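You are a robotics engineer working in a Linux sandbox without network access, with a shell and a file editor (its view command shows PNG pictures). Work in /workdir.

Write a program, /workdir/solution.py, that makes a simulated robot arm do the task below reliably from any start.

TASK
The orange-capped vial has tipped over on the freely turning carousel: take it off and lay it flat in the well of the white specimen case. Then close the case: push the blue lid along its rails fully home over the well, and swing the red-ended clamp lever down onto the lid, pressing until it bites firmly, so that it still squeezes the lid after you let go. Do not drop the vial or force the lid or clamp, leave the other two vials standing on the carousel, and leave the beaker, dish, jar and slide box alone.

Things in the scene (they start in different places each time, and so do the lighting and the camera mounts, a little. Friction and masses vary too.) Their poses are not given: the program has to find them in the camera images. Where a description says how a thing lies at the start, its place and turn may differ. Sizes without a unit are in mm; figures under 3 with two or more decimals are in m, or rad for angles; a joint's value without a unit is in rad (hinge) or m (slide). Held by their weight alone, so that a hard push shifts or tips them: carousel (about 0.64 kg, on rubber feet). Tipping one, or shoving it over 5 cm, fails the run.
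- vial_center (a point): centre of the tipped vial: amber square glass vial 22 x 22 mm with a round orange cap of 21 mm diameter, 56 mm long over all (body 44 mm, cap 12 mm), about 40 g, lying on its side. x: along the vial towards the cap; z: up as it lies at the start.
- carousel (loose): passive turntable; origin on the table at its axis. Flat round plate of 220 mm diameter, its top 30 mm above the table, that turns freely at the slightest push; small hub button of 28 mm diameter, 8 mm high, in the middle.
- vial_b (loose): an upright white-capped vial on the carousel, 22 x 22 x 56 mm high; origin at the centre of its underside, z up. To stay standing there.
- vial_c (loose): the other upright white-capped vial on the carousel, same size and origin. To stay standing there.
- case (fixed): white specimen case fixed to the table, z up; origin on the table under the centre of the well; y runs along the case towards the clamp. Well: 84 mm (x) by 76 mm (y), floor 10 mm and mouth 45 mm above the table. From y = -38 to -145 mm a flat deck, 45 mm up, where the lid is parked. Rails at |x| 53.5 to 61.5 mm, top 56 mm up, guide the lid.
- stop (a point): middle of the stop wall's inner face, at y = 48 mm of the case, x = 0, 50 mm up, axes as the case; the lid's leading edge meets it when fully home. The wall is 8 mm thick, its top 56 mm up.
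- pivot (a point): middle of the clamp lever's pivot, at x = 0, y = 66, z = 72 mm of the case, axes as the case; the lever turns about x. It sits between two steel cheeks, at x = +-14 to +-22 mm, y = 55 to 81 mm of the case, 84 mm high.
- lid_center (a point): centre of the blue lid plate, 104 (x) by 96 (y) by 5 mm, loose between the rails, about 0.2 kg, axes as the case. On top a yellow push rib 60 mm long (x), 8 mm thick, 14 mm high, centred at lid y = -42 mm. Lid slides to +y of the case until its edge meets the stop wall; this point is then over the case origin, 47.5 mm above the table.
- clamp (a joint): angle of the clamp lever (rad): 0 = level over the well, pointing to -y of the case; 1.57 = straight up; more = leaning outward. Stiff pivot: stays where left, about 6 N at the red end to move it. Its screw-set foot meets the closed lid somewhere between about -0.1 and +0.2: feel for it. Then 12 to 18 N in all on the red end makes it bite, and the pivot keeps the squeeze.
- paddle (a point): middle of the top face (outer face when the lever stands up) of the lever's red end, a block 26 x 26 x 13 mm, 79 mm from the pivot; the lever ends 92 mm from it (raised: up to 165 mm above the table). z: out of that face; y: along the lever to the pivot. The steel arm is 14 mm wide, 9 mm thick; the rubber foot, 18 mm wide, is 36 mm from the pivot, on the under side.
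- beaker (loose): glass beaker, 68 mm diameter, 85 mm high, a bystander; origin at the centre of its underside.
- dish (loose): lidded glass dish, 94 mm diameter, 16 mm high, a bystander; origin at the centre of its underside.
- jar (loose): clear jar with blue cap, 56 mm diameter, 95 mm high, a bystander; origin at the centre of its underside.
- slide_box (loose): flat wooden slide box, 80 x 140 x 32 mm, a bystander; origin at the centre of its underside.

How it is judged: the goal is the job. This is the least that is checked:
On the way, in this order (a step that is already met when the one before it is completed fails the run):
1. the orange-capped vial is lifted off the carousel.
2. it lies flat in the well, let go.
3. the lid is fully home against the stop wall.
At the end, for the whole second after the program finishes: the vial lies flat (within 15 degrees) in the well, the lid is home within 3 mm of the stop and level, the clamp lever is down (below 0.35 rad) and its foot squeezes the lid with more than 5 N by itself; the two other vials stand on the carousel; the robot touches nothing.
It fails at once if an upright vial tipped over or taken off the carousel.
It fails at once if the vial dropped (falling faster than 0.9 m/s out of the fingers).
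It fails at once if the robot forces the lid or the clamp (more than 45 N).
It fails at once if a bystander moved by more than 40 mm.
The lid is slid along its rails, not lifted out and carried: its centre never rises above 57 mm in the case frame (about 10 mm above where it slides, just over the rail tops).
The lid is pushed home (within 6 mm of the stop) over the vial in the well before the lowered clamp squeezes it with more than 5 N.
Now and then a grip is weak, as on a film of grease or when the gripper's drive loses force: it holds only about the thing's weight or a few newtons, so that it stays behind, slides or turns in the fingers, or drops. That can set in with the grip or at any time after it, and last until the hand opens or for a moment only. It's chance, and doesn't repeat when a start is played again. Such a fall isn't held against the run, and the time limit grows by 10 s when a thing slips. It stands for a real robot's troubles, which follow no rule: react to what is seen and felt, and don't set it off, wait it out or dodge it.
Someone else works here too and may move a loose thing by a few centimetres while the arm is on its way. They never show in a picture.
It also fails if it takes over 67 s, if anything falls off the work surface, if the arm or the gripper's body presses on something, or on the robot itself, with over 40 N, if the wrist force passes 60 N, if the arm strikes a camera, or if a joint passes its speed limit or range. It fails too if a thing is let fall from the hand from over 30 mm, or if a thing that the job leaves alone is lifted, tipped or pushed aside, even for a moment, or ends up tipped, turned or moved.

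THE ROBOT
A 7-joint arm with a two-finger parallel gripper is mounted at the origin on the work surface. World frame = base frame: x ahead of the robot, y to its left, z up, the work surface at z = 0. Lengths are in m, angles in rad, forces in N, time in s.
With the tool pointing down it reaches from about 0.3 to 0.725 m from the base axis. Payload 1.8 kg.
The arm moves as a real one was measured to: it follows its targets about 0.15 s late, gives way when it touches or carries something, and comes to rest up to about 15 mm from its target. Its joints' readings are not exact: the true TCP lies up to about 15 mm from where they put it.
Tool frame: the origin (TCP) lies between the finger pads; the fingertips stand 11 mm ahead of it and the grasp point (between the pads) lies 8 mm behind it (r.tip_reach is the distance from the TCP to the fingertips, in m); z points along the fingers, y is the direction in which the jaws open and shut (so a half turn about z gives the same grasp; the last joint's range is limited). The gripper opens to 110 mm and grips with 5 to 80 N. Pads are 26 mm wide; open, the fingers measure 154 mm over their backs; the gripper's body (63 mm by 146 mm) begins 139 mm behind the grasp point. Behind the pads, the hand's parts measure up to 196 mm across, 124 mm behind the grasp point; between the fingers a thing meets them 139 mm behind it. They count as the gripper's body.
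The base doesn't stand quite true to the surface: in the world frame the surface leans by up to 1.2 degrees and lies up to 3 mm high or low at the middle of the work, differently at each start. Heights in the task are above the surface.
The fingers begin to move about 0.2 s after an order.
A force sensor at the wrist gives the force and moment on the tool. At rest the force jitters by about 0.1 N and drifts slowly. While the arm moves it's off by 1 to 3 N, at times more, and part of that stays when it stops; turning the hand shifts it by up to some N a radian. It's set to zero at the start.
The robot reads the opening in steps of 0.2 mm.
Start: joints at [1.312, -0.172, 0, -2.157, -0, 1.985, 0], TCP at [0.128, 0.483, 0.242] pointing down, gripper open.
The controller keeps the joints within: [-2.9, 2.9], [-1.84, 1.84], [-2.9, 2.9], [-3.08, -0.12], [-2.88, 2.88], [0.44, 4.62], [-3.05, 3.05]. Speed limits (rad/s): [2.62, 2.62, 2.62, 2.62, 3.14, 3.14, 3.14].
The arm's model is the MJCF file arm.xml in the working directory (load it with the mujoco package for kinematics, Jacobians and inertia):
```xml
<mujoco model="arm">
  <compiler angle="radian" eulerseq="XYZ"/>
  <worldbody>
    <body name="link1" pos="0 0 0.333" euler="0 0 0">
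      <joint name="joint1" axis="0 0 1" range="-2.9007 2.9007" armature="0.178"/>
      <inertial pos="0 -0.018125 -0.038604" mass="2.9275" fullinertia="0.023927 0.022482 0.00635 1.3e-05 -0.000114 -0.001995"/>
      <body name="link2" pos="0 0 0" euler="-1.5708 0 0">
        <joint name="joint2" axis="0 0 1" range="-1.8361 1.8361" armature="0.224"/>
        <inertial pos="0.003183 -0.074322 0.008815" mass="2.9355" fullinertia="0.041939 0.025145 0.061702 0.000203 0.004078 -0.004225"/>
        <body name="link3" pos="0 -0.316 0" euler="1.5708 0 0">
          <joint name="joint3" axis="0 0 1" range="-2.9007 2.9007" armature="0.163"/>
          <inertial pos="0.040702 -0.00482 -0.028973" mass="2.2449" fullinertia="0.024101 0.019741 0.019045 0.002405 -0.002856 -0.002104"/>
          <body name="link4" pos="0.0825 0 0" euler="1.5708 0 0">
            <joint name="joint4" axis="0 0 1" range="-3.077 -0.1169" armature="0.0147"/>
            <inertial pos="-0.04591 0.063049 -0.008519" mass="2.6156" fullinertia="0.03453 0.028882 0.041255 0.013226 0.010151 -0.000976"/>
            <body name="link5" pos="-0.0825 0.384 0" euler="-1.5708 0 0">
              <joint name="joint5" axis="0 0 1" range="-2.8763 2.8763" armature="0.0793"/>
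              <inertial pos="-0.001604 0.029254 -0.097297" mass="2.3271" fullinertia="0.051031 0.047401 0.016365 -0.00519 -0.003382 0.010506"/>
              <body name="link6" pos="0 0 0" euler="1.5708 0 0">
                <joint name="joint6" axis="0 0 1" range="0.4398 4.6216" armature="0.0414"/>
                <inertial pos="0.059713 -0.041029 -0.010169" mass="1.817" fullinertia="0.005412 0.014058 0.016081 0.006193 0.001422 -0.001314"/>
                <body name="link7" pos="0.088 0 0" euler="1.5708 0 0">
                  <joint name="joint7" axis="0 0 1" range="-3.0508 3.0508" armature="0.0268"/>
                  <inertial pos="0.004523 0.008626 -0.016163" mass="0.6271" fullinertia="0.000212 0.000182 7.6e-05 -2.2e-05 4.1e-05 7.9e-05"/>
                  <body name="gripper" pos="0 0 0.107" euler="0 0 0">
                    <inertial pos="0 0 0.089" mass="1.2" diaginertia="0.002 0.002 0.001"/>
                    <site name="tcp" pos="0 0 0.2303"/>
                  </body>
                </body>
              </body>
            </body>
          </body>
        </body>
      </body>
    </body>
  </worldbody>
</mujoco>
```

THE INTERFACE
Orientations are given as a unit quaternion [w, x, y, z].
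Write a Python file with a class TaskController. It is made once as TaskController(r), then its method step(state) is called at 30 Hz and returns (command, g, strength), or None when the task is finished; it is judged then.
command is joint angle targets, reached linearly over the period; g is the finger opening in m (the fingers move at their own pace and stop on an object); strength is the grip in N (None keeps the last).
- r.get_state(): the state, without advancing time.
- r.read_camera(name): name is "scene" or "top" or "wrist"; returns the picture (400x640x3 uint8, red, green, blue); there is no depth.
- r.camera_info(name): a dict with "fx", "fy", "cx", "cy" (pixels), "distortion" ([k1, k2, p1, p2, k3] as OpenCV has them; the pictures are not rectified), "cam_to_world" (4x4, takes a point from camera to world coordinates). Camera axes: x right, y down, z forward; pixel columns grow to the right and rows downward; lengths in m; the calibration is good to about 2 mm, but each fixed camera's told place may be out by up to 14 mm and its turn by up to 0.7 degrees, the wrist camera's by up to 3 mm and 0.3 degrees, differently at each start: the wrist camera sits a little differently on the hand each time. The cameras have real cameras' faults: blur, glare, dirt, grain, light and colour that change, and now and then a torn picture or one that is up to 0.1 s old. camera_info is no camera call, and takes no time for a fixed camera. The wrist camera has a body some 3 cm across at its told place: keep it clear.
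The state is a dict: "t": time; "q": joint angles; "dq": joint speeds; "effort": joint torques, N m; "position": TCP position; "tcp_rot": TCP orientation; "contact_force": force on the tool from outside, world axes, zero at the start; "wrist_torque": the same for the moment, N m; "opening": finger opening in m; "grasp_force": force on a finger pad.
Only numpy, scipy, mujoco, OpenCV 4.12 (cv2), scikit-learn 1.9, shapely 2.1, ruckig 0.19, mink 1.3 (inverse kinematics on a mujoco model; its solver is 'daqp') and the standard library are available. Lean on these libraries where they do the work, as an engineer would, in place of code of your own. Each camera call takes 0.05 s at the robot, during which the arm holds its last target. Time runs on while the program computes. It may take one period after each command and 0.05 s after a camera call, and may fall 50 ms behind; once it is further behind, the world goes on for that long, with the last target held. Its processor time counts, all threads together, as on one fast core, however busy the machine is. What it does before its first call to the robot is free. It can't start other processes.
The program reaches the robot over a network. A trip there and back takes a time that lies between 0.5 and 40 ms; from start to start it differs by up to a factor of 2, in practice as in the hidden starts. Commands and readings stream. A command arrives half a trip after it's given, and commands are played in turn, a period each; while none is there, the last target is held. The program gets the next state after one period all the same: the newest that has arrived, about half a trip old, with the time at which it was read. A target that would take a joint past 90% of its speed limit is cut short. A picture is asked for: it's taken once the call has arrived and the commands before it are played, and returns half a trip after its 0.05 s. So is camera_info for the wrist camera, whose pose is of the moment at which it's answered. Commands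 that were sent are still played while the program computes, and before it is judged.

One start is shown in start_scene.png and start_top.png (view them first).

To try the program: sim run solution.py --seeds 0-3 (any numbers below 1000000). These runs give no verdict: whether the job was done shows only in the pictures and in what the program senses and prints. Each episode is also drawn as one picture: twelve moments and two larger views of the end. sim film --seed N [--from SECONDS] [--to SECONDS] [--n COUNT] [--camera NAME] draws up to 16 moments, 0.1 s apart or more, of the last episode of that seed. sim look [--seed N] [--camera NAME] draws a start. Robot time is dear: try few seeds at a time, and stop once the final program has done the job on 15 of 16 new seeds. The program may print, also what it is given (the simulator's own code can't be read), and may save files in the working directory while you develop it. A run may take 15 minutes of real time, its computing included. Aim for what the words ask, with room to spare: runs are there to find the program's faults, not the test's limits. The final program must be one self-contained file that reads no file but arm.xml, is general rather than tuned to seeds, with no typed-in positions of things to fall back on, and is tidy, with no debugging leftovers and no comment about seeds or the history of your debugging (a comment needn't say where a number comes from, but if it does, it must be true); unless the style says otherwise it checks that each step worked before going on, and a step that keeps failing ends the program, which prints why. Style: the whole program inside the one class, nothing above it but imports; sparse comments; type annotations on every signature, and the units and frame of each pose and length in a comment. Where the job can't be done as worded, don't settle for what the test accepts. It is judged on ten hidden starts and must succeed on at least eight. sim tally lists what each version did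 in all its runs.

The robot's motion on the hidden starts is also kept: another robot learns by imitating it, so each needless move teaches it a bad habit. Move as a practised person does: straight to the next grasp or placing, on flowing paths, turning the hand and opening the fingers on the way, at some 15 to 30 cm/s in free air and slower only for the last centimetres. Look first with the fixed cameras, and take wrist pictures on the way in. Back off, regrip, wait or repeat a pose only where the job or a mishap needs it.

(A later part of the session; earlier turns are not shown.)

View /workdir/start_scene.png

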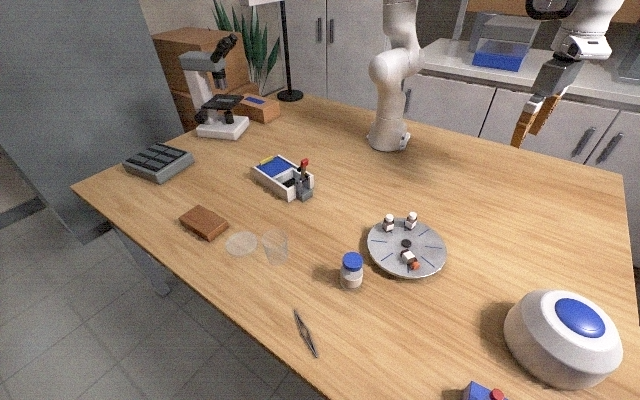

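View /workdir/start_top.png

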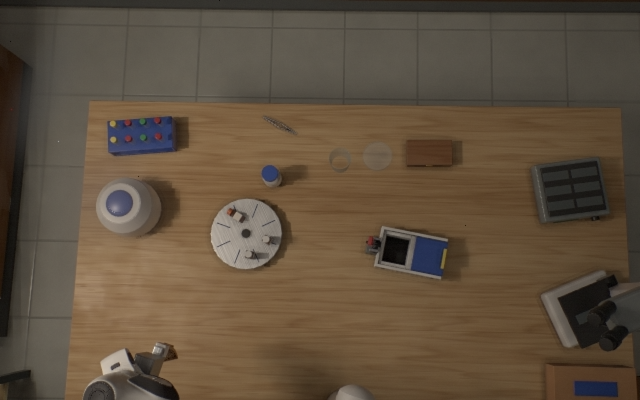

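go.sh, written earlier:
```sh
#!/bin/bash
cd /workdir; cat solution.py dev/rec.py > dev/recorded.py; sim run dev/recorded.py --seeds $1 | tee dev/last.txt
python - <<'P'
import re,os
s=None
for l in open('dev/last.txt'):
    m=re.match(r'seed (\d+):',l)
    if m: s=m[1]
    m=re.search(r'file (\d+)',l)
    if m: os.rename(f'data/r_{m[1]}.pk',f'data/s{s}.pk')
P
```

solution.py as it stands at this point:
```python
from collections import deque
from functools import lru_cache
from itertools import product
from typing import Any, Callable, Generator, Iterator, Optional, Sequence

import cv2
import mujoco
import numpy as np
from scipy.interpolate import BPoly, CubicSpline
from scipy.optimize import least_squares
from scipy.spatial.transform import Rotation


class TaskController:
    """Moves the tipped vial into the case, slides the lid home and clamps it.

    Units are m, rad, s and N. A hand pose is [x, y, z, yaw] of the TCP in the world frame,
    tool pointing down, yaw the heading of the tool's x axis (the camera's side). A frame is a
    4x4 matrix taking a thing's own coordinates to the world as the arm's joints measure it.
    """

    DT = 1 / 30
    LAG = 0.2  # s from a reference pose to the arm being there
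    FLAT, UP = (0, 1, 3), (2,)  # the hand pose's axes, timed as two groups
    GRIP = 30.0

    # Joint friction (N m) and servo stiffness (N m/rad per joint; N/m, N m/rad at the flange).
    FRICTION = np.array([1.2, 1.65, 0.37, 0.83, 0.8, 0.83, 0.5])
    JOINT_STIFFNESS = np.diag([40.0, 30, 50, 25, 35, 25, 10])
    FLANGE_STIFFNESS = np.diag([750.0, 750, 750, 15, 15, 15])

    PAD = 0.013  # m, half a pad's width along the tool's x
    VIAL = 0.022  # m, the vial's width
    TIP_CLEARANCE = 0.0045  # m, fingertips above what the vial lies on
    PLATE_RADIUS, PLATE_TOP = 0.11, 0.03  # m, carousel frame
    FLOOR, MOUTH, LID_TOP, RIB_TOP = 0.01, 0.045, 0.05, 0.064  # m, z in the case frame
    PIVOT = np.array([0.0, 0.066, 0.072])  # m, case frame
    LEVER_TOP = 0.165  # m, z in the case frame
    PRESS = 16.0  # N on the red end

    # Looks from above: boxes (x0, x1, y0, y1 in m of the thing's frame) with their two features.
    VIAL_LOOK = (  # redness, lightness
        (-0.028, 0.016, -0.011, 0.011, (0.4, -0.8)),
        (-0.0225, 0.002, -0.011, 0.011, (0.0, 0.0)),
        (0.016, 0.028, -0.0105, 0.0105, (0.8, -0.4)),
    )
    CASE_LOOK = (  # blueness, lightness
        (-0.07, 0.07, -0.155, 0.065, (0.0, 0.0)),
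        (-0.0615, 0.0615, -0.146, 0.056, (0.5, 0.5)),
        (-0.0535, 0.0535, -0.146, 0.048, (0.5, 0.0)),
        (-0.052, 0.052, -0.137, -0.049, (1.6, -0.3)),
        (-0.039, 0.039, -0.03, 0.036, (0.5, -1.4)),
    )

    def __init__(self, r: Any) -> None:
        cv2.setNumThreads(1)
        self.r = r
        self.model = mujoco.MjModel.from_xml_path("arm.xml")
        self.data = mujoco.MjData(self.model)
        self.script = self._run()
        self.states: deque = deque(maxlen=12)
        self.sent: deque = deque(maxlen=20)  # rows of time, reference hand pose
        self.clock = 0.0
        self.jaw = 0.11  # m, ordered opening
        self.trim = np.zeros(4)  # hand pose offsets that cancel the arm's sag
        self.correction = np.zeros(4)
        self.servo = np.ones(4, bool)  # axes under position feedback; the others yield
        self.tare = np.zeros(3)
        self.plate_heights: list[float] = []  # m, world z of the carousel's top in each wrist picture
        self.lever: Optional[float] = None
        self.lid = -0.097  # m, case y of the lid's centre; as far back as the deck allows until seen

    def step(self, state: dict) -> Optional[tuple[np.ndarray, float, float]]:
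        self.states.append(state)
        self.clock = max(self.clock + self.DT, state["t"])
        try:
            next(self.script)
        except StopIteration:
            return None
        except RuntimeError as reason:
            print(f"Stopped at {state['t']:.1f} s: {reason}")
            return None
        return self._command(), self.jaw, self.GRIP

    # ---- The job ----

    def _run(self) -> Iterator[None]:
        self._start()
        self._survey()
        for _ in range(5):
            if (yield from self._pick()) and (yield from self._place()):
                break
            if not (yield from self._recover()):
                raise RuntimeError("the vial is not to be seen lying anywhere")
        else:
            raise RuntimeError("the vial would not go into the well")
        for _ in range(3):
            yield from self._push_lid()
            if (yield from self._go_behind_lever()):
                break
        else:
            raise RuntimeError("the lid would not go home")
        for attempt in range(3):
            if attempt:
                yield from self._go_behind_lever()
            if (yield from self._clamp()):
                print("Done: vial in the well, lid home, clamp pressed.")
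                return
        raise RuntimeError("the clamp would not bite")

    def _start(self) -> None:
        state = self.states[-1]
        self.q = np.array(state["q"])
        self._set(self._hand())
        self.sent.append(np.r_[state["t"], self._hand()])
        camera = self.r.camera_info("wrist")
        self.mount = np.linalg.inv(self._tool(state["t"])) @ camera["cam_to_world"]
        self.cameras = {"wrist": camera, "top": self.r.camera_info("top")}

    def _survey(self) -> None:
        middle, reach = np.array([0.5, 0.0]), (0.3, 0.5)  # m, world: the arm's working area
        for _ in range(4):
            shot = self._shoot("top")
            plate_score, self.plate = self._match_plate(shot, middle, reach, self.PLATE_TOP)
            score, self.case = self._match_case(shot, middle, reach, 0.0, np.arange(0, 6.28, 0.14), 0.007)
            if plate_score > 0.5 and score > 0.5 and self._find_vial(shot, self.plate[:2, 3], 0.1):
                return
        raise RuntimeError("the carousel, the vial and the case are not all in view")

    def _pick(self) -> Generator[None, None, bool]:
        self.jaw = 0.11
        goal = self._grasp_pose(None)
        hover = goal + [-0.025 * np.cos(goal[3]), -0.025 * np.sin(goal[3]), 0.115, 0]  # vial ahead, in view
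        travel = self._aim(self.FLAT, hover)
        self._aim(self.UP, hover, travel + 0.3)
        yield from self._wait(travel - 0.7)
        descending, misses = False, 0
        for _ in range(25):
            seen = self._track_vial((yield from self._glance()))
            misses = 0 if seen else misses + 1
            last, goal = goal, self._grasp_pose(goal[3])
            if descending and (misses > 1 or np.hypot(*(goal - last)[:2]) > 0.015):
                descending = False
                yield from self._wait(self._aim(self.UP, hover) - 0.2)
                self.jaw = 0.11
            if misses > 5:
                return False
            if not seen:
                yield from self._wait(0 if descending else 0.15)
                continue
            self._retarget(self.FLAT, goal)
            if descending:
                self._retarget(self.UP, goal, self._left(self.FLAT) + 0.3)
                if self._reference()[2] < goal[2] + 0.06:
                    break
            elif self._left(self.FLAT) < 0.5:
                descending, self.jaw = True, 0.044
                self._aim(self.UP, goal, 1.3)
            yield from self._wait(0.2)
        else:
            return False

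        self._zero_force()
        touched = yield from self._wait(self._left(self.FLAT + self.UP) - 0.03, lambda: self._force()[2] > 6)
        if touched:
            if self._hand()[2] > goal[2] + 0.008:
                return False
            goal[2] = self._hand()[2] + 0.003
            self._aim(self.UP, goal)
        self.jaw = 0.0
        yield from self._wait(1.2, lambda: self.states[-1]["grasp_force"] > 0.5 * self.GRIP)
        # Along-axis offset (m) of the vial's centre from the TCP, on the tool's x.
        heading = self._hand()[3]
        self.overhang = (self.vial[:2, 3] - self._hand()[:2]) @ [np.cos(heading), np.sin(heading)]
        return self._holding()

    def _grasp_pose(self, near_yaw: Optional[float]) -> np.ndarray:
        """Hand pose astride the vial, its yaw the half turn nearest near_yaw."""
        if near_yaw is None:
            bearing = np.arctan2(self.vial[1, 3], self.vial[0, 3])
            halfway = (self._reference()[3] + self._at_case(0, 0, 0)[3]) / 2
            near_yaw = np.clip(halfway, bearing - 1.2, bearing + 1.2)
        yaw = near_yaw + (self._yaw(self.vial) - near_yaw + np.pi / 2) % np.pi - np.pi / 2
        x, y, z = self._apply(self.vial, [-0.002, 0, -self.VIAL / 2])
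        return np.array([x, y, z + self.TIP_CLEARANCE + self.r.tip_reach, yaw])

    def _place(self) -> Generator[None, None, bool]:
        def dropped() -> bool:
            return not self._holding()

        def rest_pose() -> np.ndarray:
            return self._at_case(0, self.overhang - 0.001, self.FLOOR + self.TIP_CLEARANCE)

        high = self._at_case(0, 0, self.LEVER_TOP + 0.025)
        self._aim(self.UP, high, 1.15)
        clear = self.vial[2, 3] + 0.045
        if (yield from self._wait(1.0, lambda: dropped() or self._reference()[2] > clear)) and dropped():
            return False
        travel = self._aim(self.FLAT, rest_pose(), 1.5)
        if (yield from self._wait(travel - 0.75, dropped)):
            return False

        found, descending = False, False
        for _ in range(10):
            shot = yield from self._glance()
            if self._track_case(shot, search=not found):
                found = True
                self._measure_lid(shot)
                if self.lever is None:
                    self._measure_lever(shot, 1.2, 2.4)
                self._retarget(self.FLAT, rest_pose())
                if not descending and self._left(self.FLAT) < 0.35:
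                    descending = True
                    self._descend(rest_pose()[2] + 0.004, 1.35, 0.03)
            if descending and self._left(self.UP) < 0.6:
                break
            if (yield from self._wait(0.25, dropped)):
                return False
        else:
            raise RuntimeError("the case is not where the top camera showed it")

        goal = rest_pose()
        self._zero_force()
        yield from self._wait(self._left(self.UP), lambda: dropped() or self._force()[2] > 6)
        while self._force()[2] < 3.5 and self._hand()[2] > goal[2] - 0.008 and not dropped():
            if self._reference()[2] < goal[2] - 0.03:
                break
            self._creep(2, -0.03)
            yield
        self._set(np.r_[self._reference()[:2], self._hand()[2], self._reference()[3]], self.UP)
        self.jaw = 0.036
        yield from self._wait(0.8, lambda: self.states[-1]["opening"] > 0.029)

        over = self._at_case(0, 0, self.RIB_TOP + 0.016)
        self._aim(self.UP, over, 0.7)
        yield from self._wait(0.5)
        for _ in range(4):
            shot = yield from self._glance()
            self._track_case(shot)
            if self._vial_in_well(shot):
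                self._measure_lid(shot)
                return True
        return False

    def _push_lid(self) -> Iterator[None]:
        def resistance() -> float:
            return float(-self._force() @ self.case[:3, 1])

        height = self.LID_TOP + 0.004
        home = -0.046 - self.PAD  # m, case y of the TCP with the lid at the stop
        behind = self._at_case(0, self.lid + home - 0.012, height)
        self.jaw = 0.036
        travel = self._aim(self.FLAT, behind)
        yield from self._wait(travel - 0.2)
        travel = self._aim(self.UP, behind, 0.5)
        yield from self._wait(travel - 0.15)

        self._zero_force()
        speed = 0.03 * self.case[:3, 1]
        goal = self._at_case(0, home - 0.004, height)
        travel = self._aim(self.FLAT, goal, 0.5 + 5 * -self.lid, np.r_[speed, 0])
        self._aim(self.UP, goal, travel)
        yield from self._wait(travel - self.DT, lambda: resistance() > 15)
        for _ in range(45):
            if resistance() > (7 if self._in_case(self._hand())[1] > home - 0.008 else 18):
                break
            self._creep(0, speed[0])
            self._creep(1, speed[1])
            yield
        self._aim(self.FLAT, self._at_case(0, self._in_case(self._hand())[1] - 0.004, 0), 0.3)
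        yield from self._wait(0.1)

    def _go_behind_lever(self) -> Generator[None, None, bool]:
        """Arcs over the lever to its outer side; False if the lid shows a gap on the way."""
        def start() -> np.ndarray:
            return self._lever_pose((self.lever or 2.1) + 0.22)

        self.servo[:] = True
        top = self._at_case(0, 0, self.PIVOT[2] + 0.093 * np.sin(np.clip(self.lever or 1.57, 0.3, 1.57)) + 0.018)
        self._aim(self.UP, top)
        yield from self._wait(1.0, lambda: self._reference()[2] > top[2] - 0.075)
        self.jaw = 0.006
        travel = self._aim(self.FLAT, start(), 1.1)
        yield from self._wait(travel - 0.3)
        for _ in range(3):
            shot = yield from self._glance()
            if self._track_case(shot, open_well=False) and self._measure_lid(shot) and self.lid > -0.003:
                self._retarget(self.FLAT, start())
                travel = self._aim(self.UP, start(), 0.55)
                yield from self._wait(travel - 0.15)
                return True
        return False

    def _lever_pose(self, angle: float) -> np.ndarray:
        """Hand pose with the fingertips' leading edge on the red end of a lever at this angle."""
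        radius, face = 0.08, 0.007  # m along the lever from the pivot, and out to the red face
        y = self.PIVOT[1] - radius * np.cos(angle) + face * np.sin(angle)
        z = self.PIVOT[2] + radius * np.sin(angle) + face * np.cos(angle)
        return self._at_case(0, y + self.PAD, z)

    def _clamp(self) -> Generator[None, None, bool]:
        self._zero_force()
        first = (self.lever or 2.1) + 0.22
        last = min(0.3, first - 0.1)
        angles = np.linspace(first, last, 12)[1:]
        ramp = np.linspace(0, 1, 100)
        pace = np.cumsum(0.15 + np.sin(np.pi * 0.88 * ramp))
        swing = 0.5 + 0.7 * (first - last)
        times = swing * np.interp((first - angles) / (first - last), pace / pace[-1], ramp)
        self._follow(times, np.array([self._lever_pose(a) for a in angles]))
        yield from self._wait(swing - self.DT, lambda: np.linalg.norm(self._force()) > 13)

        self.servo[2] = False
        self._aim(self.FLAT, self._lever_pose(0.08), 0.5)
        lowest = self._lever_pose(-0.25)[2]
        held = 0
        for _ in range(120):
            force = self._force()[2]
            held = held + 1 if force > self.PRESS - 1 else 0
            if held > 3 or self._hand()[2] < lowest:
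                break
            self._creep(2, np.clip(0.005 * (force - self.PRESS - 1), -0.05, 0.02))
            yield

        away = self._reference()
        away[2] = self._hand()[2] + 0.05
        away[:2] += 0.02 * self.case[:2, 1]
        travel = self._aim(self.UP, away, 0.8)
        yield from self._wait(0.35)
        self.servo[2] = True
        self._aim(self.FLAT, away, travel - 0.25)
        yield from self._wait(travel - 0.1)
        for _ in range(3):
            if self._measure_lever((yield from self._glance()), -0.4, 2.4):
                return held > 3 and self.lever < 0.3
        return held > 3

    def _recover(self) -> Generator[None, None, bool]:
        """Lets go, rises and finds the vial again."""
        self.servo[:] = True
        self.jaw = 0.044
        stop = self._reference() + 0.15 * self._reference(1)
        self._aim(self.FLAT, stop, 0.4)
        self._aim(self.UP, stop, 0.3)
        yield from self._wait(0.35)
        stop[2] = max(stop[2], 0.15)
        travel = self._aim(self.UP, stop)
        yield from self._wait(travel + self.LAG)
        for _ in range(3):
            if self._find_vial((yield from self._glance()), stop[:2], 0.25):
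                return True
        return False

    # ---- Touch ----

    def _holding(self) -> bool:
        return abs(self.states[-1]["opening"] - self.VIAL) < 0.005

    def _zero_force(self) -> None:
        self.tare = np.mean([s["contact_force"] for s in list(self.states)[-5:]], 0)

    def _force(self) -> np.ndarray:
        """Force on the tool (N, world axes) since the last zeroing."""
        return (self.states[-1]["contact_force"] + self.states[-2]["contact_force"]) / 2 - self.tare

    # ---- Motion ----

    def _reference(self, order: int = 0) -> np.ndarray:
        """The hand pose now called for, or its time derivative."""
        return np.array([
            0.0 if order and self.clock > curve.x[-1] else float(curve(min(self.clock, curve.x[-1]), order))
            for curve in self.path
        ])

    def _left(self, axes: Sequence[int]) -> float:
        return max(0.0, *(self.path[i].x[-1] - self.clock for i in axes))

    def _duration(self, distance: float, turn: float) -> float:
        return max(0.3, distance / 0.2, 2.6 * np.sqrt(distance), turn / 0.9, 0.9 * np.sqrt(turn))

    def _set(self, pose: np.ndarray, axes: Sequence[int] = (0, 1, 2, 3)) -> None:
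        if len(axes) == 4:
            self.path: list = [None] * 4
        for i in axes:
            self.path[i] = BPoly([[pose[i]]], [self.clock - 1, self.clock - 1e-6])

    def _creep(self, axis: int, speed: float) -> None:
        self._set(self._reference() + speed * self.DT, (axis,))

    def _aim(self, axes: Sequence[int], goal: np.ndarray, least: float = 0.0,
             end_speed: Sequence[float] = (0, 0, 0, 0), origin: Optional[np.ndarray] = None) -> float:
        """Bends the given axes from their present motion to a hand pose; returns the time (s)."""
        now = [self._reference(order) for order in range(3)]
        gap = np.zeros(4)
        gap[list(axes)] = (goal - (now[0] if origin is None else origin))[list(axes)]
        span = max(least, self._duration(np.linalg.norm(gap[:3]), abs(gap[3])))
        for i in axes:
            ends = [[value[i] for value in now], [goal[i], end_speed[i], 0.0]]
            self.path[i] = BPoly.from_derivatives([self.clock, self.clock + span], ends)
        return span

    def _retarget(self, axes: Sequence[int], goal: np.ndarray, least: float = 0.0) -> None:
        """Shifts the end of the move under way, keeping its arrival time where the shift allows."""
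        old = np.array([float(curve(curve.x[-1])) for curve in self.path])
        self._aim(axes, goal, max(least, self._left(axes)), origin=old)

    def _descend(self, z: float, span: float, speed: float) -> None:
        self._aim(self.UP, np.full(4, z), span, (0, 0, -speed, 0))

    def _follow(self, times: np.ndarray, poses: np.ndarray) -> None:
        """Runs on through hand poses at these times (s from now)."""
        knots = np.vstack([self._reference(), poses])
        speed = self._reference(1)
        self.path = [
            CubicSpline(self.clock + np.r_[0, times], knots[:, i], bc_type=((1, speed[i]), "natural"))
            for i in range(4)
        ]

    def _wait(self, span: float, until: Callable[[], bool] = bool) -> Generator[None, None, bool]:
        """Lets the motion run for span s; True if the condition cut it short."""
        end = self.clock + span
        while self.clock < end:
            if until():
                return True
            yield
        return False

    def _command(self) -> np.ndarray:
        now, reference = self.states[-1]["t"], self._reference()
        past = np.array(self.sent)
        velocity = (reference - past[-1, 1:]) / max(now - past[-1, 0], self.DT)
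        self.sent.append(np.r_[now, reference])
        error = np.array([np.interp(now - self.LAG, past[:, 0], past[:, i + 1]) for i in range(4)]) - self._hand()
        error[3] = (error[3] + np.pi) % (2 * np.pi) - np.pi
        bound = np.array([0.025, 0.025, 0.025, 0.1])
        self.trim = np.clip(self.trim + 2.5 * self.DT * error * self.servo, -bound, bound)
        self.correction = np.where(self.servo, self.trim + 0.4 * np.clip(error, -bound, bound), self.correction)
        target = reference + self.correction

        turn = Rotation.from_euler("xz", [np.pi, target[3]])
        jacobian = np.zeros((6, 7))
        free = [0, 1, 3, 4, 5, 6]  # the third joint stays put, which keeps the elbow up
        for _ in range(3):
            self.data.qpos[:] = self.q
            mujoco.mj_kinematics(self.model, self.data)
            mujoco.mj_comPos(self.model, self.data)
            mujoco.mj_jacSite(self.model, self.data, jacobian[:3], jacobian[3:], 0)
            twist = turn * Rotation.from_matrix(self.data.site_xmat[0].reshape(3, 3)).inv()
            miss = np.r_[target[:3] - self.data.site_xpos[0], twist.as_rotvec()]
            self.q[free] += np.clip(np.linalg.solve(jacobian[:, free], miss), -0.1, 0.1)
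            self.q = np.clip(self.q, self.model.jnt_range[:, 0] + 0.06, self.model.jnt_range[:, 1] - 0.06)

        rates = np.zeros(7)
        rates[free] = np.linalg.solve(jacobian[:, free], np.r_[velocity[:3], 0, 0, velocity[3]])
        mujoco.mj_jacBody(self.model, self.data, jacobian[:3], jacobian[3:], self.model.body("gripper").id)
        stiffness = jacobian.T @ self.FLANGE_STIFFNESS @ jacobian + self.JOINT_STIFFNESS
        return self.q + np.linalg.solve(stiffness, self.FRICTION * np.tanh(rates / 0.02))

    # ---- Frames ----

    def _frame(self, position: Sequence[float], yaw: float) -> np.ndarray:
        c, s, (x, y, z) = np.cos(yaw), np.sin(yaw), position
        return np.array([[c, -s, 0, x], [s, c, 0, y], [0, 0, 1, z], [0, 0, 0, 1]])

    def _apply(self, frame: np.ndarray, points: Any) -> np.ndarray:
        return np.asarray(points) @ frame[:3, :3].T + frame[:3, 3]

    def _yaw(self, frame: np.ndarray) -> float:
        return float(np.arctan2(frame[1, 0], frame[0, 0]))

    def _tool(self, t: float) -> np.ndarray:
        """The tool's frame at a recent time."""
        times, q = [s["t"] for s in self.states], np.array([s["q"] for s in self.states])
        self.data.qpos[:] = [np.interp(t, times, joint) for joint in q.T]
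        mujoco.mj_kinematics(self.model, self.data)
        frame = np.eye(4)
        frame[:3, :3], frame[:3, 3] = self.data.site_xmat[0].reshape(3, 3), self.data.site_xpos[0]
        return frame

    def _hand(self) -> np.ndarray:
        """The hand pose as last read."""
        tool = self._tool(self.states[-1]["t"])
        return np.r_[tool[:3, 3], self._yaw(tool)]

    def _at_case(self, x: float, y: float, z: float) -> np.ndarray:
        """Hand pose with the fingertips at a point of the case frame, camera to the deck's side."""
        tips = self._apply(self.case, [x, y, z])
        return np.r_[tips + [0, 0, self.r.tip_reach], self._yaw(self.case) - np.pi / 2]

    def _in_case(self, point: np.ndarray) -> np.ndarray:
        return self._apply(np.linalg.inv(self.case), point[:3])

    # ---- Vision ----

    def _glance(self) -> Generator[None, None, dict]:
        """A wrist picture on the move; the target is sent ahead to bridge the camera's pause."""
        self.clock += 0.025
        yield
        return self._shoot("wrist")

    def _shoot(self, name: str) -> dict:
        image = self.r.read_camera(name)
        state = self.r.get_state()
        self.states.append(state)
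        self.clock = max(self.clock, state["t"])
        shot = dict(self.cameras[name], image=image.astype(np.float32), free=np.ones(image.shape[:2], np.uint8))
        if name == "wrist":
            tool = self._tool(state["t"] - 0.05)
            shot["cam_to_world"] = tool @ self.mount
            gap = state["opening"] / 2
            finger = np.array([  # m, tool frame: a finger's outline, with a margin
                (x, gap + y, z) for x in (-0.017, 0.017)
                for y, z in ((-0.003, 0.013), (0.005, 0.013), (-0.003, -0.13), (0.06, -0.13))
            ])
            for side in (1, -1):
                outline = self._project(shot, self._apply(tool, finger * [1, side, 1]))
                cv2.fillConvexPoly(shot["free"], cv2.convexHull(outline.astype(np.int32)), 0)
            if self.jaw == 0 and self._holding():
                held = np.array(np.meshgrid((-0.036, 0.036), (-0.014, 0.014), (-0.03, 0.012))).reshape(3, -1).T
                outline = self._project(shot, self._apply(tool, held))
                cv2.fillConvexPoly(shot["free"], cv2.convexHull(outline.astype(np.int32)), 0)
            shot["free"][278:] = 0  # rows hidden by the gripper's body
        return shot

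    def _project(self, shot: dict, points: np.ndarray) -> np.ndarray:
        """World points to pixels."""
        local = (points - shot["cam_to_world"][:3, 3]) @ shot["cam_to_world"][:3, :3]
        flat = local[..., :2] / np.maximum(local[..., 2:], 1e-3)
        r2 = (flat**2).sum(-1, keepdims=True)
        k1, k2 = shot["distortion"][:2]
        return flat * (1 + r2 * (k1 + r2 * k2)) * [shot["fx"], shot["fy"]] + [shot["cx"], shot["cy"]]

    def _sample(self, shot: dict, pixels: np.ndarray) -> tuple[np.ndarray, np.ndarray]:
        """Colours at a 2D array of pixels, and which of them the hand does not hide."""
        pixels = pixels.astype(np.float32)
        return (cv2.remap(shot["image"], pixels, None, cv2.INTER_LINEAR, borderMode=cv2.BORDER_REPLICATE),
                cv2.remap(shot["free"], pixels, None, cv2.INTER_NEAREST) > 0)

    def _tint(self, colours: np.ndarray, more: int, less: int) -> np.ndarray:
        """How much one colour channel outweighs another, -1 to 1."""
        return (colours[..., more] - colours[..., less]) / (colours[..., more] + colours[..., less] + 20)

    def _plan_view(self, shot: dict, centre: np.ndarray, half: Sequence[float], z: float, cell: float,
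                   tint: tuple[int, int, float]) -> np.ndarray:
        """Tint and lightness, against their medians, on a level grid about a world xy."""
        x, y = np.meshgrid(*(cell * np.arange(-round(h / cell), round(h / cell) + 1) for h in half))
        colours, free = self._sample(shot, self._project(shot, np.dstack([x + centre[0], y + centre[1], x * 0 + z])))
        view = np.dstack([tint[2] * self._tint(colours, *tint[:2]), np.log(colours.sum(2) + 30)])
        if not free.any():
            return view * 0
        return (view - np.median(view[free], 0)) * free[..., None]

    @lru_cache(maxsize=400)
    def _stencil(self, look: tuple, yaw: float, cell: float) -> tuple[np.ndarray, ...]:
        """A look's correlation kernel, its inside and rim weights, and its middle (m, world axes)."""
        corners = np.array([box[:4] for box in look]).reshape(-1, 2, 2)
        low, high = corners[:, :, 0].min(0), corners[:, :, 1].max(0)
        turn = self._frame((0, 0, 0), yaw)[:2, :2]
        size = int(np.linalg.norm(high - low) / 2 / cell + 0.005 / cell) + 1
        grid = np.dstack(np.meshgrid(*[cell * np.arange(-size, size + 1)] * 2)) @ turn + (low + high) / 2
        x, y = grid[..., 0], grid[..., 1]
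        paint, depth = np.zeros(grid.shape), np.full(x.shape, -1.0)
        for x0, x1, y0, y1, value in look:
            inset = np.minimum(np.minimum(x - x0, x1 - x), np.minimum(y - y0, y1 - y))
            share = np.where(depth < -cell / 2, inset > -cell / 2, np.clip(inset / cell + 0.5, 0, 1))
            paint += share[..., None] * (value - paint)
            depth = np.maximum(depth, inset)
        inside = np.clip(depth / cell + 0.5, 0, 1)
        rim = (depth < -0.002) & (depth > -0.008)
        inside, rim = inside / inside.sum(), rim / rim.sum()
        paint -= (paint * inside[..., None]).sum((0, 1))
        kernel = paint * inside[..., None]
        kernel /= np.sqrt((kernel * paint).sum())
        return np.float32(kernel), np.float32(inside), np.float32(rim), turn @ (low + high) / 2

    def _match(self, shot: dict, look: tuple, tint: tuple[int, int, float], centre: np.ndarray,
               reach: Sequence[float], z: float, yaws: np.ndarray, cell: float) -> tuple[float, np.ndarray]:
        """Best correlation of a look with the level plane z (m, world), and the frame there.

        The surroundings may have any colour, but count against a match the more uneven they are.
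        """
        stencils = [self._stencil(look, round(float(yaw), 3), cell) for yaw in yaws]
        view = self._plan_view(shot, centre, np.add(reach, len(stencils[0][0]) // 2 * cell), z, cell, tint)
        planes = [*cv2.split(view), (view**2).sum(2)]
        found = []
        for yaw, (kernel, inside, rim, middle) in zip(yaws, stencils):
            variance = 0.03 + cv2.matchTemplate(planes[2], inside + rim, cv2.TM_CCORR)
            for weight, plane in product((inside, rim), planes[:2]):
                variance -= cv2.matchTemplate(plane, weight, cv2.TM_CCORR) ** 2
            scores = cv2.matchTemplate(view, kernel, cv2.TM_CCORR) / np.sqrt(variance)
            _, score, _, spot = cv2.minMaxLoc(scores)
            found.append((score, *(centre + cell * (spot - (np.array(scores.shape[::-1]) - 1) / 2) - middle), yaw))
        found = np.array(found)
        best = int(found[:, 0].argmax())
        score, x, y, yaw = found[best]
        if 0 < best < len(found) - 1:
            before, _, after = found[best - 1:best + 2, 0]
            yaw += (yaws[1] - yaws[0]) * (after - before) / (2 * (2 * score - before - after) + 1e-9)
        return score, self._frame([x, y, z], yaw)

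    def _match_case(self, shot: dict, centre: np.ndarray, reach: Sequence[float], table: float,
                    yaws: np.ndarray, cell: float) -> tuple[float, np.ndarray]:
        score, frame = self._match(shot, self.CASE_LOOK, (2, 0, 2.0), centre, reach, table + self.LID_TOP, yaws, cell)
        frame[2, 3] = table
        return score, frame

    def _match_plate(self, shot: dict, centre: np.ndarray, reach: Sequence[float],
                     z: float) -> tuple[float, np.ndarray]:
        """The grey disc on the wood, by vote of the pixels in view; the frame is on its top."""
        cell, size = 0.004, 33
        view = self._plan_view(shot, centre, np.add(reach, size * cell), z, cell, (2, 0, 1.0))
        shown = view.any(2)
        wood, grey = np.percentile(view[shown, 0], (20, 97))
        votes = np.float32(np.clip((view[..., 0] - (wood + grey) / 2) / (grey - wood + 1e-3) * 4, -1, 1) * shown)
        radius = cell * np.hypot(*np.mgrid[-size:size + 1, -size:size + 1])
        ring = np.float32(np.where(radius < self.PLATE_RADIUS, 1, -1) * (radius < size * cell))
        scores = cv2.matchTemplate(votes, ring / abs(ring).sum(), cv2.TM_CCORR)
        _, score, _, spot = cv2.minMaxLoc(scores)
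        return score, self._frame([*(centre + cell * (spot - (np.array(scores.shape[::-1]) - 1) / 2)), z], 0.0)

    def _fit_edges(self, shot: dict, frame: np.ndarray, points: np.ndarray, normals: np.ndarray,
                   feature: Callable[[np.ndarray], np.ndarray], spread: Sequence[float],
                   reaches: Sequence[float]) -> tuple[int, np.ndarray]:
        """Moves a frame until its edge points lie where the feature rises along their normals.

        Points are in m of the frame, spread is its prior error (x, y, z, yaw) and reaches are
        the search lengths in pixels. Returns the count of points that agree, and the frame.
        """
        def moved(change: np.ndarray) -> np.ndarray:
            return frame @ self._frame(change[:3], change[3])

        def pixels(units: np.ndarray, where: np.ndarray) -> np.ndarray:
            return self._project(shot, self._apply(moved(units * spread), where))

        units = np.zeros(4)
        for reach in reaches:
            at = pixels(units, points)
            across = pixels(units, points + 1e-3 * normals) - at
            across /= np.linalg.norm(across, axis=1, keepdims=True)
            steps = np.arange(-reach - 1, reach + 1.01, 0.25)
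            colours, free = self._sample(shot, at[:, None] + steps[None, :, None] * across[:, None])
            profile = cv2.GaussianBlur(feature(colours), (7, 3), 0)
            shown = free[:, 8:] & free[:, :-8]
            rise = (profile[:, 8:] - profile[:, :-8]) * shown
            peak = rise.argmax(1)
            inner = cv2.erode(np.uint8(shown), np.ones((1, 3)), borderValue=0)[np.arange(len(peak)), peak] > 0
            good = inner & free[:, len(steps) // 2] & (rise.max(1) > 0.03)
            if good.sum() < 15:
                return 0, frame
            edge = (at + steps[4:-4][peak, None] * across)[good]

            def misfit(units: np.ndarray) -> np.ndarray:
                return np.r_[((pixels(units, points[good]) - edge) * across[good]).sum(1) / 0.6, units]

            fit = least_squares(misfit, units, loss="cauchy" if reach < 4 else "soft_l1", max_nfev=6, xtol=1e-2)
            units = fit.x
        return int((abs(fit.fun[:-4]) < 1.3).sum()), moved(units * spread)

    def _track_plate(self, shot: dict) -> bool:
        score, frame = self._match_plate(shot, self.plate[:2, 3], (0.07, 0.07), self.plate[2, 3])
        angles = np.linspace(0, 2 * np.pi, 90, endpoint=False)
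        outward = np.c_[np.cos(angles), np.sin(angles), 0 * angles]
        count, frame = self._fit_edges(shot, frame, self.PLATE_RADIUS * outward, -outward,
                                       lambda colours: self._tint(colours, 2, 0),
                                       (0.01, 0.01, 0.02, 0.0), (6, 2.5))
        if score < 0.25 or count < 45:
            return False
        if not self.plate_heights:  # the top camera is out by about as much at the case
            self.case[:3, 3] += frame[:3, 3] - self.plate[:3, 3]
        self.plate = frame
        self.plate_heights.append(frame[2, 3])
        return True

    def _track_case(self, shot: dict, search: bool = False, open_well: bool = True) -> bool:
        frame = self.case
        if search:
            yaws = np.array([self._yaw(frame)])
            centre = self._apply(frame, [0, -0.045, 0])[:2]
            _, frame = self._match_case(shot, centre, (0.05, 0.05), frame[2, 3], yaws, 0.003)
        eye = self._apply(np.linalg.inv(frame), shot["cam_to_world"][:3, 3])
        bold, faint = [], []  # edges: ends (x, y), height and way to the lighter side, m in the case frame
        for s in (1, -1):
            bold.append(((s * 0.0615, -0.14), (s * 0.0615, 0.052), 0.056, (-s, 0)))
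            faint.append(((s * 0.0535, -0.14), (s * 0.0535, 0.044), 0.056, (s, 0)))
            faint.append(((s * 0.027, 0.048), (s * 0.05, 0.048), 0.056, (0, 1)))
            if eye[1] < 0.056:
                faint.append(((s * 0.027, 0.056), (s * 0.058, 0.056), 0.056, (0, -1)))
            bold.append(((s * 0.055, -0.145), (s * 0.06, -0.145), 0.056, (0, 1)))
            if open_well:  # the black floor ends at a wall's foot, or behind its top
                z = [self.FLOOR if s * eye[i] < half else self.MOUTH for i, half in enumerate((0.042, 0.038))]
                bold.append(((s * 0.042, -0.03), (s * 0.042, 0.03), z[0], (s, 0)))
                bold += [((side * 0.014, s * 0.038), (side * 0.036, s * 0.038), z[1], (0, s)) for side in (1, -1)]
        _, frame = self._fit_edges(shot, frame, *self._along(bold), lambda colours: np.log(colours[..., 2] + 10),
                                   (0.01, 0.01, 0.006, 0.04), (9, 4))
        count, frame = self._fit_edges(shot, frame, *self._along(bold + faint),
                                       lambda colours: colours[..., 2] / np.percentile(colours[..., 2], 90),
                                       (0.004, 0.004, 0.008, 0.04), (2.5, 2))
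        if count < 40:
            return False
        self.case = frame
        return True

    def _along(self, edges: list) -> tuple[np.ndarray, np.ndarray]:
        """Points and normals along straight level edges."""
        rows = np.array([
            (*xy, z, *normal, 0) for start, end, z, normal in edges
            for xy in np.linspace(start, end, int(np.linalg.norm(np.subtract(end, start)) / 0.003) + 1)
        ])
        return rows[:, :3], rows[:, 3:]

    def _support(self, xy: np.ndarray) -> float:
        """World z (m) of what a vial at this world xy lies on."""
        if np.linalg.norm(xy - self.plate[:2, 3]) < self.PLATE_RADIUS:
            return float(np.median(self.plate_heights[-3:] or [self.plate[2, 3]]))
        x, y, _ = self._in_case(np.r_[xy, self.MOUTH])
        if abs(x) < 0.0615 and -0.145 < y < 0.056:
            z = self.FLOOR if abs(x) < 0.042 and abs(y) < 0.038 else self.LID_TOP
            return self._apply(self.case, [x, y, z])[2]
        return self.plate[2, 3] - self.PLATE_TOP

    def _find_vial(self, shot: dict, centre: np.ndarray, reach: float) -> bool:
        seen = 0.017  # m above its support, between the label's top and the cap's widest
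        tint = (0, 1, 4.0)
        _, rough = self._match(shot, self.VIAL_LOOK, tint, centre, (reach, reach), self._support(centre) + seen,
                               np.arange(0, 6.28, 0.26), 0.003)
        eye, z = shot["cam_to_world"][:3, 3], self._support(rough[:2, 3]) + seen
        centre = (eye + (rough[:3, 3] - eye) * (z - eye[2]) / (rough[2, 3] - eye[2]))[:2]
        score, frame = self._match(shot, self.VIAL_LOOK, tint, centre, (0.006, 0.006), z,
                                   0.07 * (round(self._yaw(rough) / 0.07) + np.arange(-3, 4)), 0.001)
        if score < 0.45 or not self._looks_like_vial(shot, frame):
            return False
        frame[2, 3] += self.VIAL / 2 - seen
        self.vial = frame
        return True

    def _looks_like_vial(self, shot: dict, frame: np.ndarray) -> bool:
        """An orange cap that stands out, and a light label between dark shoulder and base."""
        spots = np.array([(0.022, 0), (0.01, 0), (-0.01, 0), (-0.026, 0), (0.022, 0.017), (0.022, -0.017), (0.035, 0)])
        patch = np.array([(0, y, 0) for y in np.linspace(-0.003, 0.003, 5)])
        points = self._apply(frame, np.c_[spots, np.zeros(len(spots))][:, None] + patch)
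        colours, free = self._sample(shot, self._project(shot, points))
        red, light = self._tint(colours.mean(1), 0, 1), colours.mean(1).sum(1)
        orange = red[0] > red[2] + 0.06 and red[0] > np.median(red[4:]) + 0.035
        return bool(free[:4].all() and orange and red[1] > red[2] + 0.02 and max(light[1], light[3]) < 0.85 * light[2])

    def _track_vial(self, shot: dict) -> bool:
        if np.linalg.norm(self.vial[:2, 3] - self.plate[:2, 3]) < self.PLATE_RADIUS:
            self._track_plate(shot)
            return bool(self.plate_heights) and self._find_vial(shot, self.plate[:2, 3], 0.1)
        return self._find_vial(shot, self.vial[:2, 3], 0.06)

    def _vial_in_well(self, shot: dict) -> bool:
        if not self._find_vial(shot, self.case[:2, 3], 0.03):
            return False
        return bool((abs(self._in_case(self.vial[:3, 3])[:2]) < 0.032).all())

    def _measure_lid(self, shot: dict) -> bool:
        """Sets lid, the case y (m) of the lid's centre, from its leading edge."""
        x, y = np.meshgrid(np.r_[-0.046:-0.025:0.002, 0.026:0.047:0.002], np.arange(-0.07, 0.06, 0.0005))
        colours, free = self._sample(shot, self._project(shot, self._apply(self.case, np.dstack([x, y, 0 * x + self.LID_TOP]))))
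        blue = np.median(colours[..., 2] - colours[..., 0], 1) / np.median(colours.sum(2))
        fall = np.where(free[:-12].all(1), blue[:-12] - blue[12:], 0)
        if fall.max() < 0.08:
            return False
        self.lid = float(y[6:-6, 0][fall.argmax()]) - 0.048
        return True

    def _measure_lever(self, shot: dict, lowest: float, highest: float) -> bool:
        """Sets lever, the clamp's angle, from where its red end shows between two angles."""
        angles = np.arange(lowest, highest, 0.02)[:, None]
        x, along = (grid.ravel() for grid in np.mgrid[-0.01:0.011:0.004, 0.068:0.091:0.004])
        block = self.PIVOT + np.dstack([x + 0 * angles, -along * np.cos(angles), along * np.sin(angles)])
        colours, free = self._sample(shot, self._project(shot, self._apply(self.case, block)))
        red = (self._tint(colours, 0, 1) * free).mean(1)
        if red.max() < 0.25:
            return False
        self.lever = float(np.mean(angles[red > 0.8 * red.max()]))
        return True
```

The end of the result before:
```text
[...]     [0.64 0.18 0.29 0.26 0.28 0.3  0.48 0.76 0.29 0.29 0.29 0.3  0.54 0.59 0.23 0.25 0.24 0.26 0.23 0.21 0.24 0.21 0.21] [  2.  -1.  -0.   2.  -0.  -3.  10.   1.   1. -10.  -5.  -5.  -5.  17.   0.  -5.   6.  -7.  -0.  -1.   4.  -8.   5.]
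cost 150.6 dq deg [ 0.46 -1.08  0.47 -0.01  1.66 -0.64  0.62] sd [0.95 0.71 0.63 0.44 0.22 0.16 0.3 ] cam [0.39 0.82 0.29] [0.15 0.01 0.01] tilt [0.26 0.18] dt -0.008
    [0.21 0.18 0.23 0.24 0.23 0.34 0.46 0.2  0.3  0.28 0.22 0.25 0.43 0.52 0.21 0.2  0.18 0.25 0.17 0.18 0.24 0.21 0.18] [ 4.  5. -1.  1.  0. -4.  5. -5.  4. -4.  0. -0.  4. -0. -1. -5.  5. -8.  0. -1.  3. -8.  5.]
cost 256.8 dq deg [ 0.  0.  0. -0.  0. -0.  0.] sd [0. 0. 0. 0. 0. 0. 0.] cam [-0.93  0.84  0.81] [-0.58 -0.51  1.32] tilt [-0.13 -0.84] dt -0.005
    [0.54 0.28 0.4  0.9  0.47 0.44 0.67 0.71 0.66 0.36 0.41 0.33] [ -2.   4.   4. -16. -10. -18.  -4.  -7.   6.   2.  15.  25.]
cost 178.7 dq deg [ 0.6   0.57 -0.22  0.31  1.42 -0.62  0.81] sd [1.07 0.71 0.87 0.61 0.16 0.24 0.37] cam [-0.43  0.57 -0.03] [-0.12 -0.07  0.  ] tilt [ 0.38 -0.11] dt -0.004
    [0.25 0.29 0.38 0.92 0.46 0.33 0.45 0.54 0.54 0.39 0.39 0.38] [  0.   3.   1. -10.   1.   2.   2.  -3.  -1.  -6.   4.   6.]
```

```bash
cd /workdir; cat > dev/ed.py <<'E'
s=open('/workdir/solution.py').read()
def sub(a,b,new):
    global s
    i=s.index(a); j=s.index(b,i); s=s[:i]+new+s[j:]
def rep(a,b):
    global s
    assert s.count(a)==1,(s.count(a),a); s=s.replace(a,b)
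def save(): open('/workdir/solution.py','w').write(s)
E
cat > /tmp/e.py <<'E'
import sys; sys.path.insert(0,'/workdir/dev')
from ed import *
rep("    GRIP = 30.0\n","    GRIP = 30.0\n    JOINT_ZERO = np.radians([0, 0, 0, 0, 1.5, -0.6, 0.7])  # true joint angles less their readings\n")
rep("self.q = np.array(state[\"q\"])","self.q = state[\"q\"] + self.JOINT_ZERO")
rep("self.mount = np.linalg.inv(self._tool(state[\"t\"])) @","self.mount = np.linalg.inv(self._forward(state[\"q\"])) @")
rep("return self.q + np.linalg.solve(stiffness","return self.q - self.JOINT_ZERO + np.linalg.solve(stiffness")
sub("    def _tool(self","    def _hand(self",'''    def _forward(self, q: np.ndarray) -> np.ndarray:
        """The tool's frame for these joint angles."""
        self.data.qpos[:] = q
        mujoco.mj_kinematics(self.model, self.data)
        frame = np.eye(4)
        frame[:3, :3], frame[:3, 3] = self.data.site_xmat[0].reshape(3, 3), self.data.site_xpos[0]
        return frame

    def _tool(self, t: float) -> np.ndarray:
        """The tool's frame at a recent time."""
        times, q = [s["t"] for s in self.states], np.array([s["q"] for s in self.states])
        return self._forward([np.interp(t, times, joint) for joint in q.T] + self.JOINT_ZERO)

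''')
rep('state["t"] - 0.05)','state["t"] - 0.056)')
sub("        self._zero_force()\n        speed = 0.03 *","    def _go_behind_lever",'''        self._zero_force()
        speed = 0.045 * self.case[:3, 1]
        goal = self._at_case(0, home, height)
        travel = self._aim(self.FLAT, goal, 0.5 + 5 * -self.lid, np.r_[speed, 0])
        self._aim(self.UP, goal, travel)
        if not (yield from self._wait(travel - self.DT, lambda: resistance() > 15)):
            self._zero_force()
        self.servo[:2] = False
        while resistance() < 5 and self._in_case(self._reference())[1] < home + 0.04:
            self._creep(0, speed[0])
            self._creep(1, speed[1])
            yield
        self._aim(self.FLAT, self._hand() - np.r_[0.006 * self.case[:3, 1], 0], 0.3)
        yield from self._wait(0.1)

''')
rep("height = self.LID_TOP + 0.004","height = self.LID_TOP + 0.003")
rep('''        self.servo[:] = True
        top =''','''        top =''')
rep("        self.jaw = 0.006\n","        self.jaw = 0.006\n        self.servo[:] = True\n")
rep("self._lever_pose((self.lever or 2.1) + 0.22)","self._lever_pose((self.lever or 2.05) + 0.27)")
rep("first = (self.lever or 2.1) + 0.22","first = (self.lever or 2.05) + 0.27")
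rep('''                if self.lever is None:
                    self._measure_lever(shot, 1.2, 2.4)
''','')
rep('''self._find_vial(shot, self.plate[:2, 3], 0.1):
                return
''','''self._find_vial(shot, self.plate[:2, 3], 0.1):
                self._track_case(shot)
                self._measure_lever(shot, 1.2, 2.4)
                return
''')
rep("self.lid > -0.003:\n","self.lid > -0.003:\n                self._measure_lever(shot, 1.2, 2.4)\n")
sub("    def _measure_lid(self","    def _measure_lever",'''    def _measure_lid(self, shot: dict) -> bool:
        """Sets lid, the case y (m) of the lid's centre, from its two ends beside the rib."""
        x, y = np.meshgrid(np.r_[-0.047:-0.036:0.002, 0.037:0.048:0.002], np.arange(-0.17, 0.06, 0.0005))
        points = self._apply(self.case, np.dstack([x, y, 0 * x + self.LID_TOP]))
        colours, free = self._sample(shot, self._project(shot, points))
        blue = self._tint(colours, 2, 0).mean(1)
        rise = (blue[12:] - blue[:-12]) * (free[12:] & free[:-12]).all(1)
        length = 192  # samples
        fit = np.minimum(rise[:-length], 0.3) - np.maximum(rise[length:], -0.3)
        if fit.max() < 0.15:
            return False
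        near = (abs(np.arange(len(fit)) - fit.argmax()) < 14) * np.maximum(fit - fit.max() / 2, 0)
        self.lid = float(np.average(y[6:-6 - length, 0], weights=near)) + 0.048
        return True

''')
rep('''        red = (self._tint(colours, 0, 1) * free).mean(1)
        if red.max() < 0.25:
''','''        red = self._tint(colours, 0, 1).mean(1)
        if red.max() < 0.2 or not free[max(red.argmax() - 4, 0):red.argmax() + 5].all():
''')
rep("np.mean(angles[red > 0.8 * red.max()])","np.mean(angles[red > 0.85 * red.max()])")
# retry flow
rep('''        for _ in range(5):
            if (yield from self._pick()) and''','''        for attempt in range(5):
            if (yield from self._pick(attempt == 0)) and''')
sub("    def _pick(self)","        travel = self._aim(self.FLAT, hover)",'''    def _pick(self, first: bool) -> Generator[None, None, bool]:
        goal = self._grasp_pose(None if first else self._reference()[3])
        short = 0.025 * first  # m; keeps a roughly known vial ahead of the fingers, in view
        hover = goal + [-short * np.cos(goal[3]), -short * np.sin(goal[3]), 0.115, 0]
        if not first:
            hover[2] = min(hover[2], self._reference()[2])
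''')
rep('''        if near_yaw is None:
            bearing = np.arctan2(self.vial[1, 3], self.vial[0, 3])
            halfway = (self._reference()[3] + self._at_case(0, 0, 0)[3]) / 2
            near_yaw = np.clip(halfway, bearing - 1.2, bearing + 1.2)
        yaw = near_yaw + (self._yaw(self.vial) - near_yaw + np.pi / 2) % np.pi - np.pi / 2
''','''        if near_yaw is None:
            near_yaw = (self._reference()[3] + self._at_case(0, 0, 0)[3]) / 2
        yaw = near_yaw + (self._yaw(self.vial) - near_yaw + np.pi / 2) % np.pi - np.pi / 2
        wrist = np.arctan2(self.vial[1, 3], self.vial[0, 3]) - yaw
        if abs(wrist) > 2.85:
            yaw += np.pi * np.sign(wrist)
''')
save()
E
python /tmp/e.py; sed -i 's/v=(st\[-1\]/v=(st[-1]/' dev/show.py; dev/go.sh 2-5
```

```text
seed 2: ran (18.96 s, 0.62 s of it while the program computed)
  peaks (forces smoothed over 0.04 s; joint_speed as a share of its limit): {'wrist_N': 17.6, 'joint_speed': 0.4}
  printed:
    _pick 0.1-3.6 True
    _place 3.6-9.7 True
    _push_lid 9.7-12.3 None
    _go_behind_lever 12.3-14.0 True
    _clamp 14.0-17.7 True
    Done: vial in the well, lid home, clamp pressed.
    file 1799222138028688467
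seed 3: ran (19.97 s, 0.72 s of it while the program computed)
  peaks (forces smoothed over 0.04 s; joint_speed as a share of its limit): {'wrist_N': 17.9, 'joint_speed': 0.35}
  printed:
    _pick 0.1-4.0 True
    _place 4.0-9.8 True
    _push_lid 9.8-12.9 None
    _go_behind_lever 12.9-14.7 True
    _clamp 14.7-18.7 True
    Done: vial in the well, lid home, clamp pressed.
    file 1799222139645335233
seed 4: stopped at 55.68 s: the program stopped with an error, or used up its computing time (55.68 s, 6.15 s of it while the program computed)
  peaks (forces smoothed over 0.04 s; joint_speed as a share of its limit): {'wrist_N': 5.71, 'joint_speed': 0.43}
  printed:
    Traceback (most recent call last):
      File "/workdir/dev/recorded.py", line 816, in step
        _pk.dump(dict(log=s.LOG,shots=s.SHOTS,**{k:getattr(s,k,None) for k in ('case','plate','vial')}),open(f'/workdir/data/r_{s.__dict__.setdefault("ID",_tm.time_ns())}.pk','wb')) if o is None else None
        ~~~~~~~~^^^^^^^^^^^^^^^^^^^^^^^^^^^^^^^^^^^^^^^^^^^^^^^^^^^^^^^^^^^^^^^^^^^^^^^^^^^^^^^^^^^^^^^^^^^^^^^^^^^^^^^^^^^^^^^^^^^^^^^^^^^^^^^^^^^^^^^^^^^^^^^^^^^^^^^^^^^^^^^^^^^^^
    OSError: [Errno 27] File too large
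    _pick 0.1-4.5 True
    _place 4.5-10.5 False
    _recover 10.5-11.7 True
    _pick 11.7-21.7 False
    _recover 21.7-22.6 True
    _pick 22.6-32.7 False
    _recover 32.7-33.6 True
    _pick 33.6-43.7 False
    _recover 43.7-44.7 True
    _pick 44.7-54.7 False
    _recover 54.7-55.7 True
    Stopped at 55.6 s: the vial would not go into the well
seed 5: ran (18.34 s, 0.64 s of it while the program computed)
  peaks (forces smoothed over 0.04 s; joint_speed as a share of its limit): {'wrist_N': 16.67, 'joint_speed': 0.48}
  printed:
    _pick 0.1-4.1 True
    _place 4.1-8.8 True
    _push_lid 8.8-11.4 None
    _go_behind_lever 11.4-13.4 True
    _clamp 13.4-17.0 True
    Done: vial in the well, lid home, clamp pressed.
    file 1799222137967455413
seed 2 drawn, picture: /workdir/pics/film_28_2.png
seed 3 drawn, picture: /workdir/pics/film_28_3.png
seed 4 drawn, picture: /workdir/pics/film_28_4.png
seed 5 drawn, picture: /workdir/pics/film_28_5.png
4 run
```

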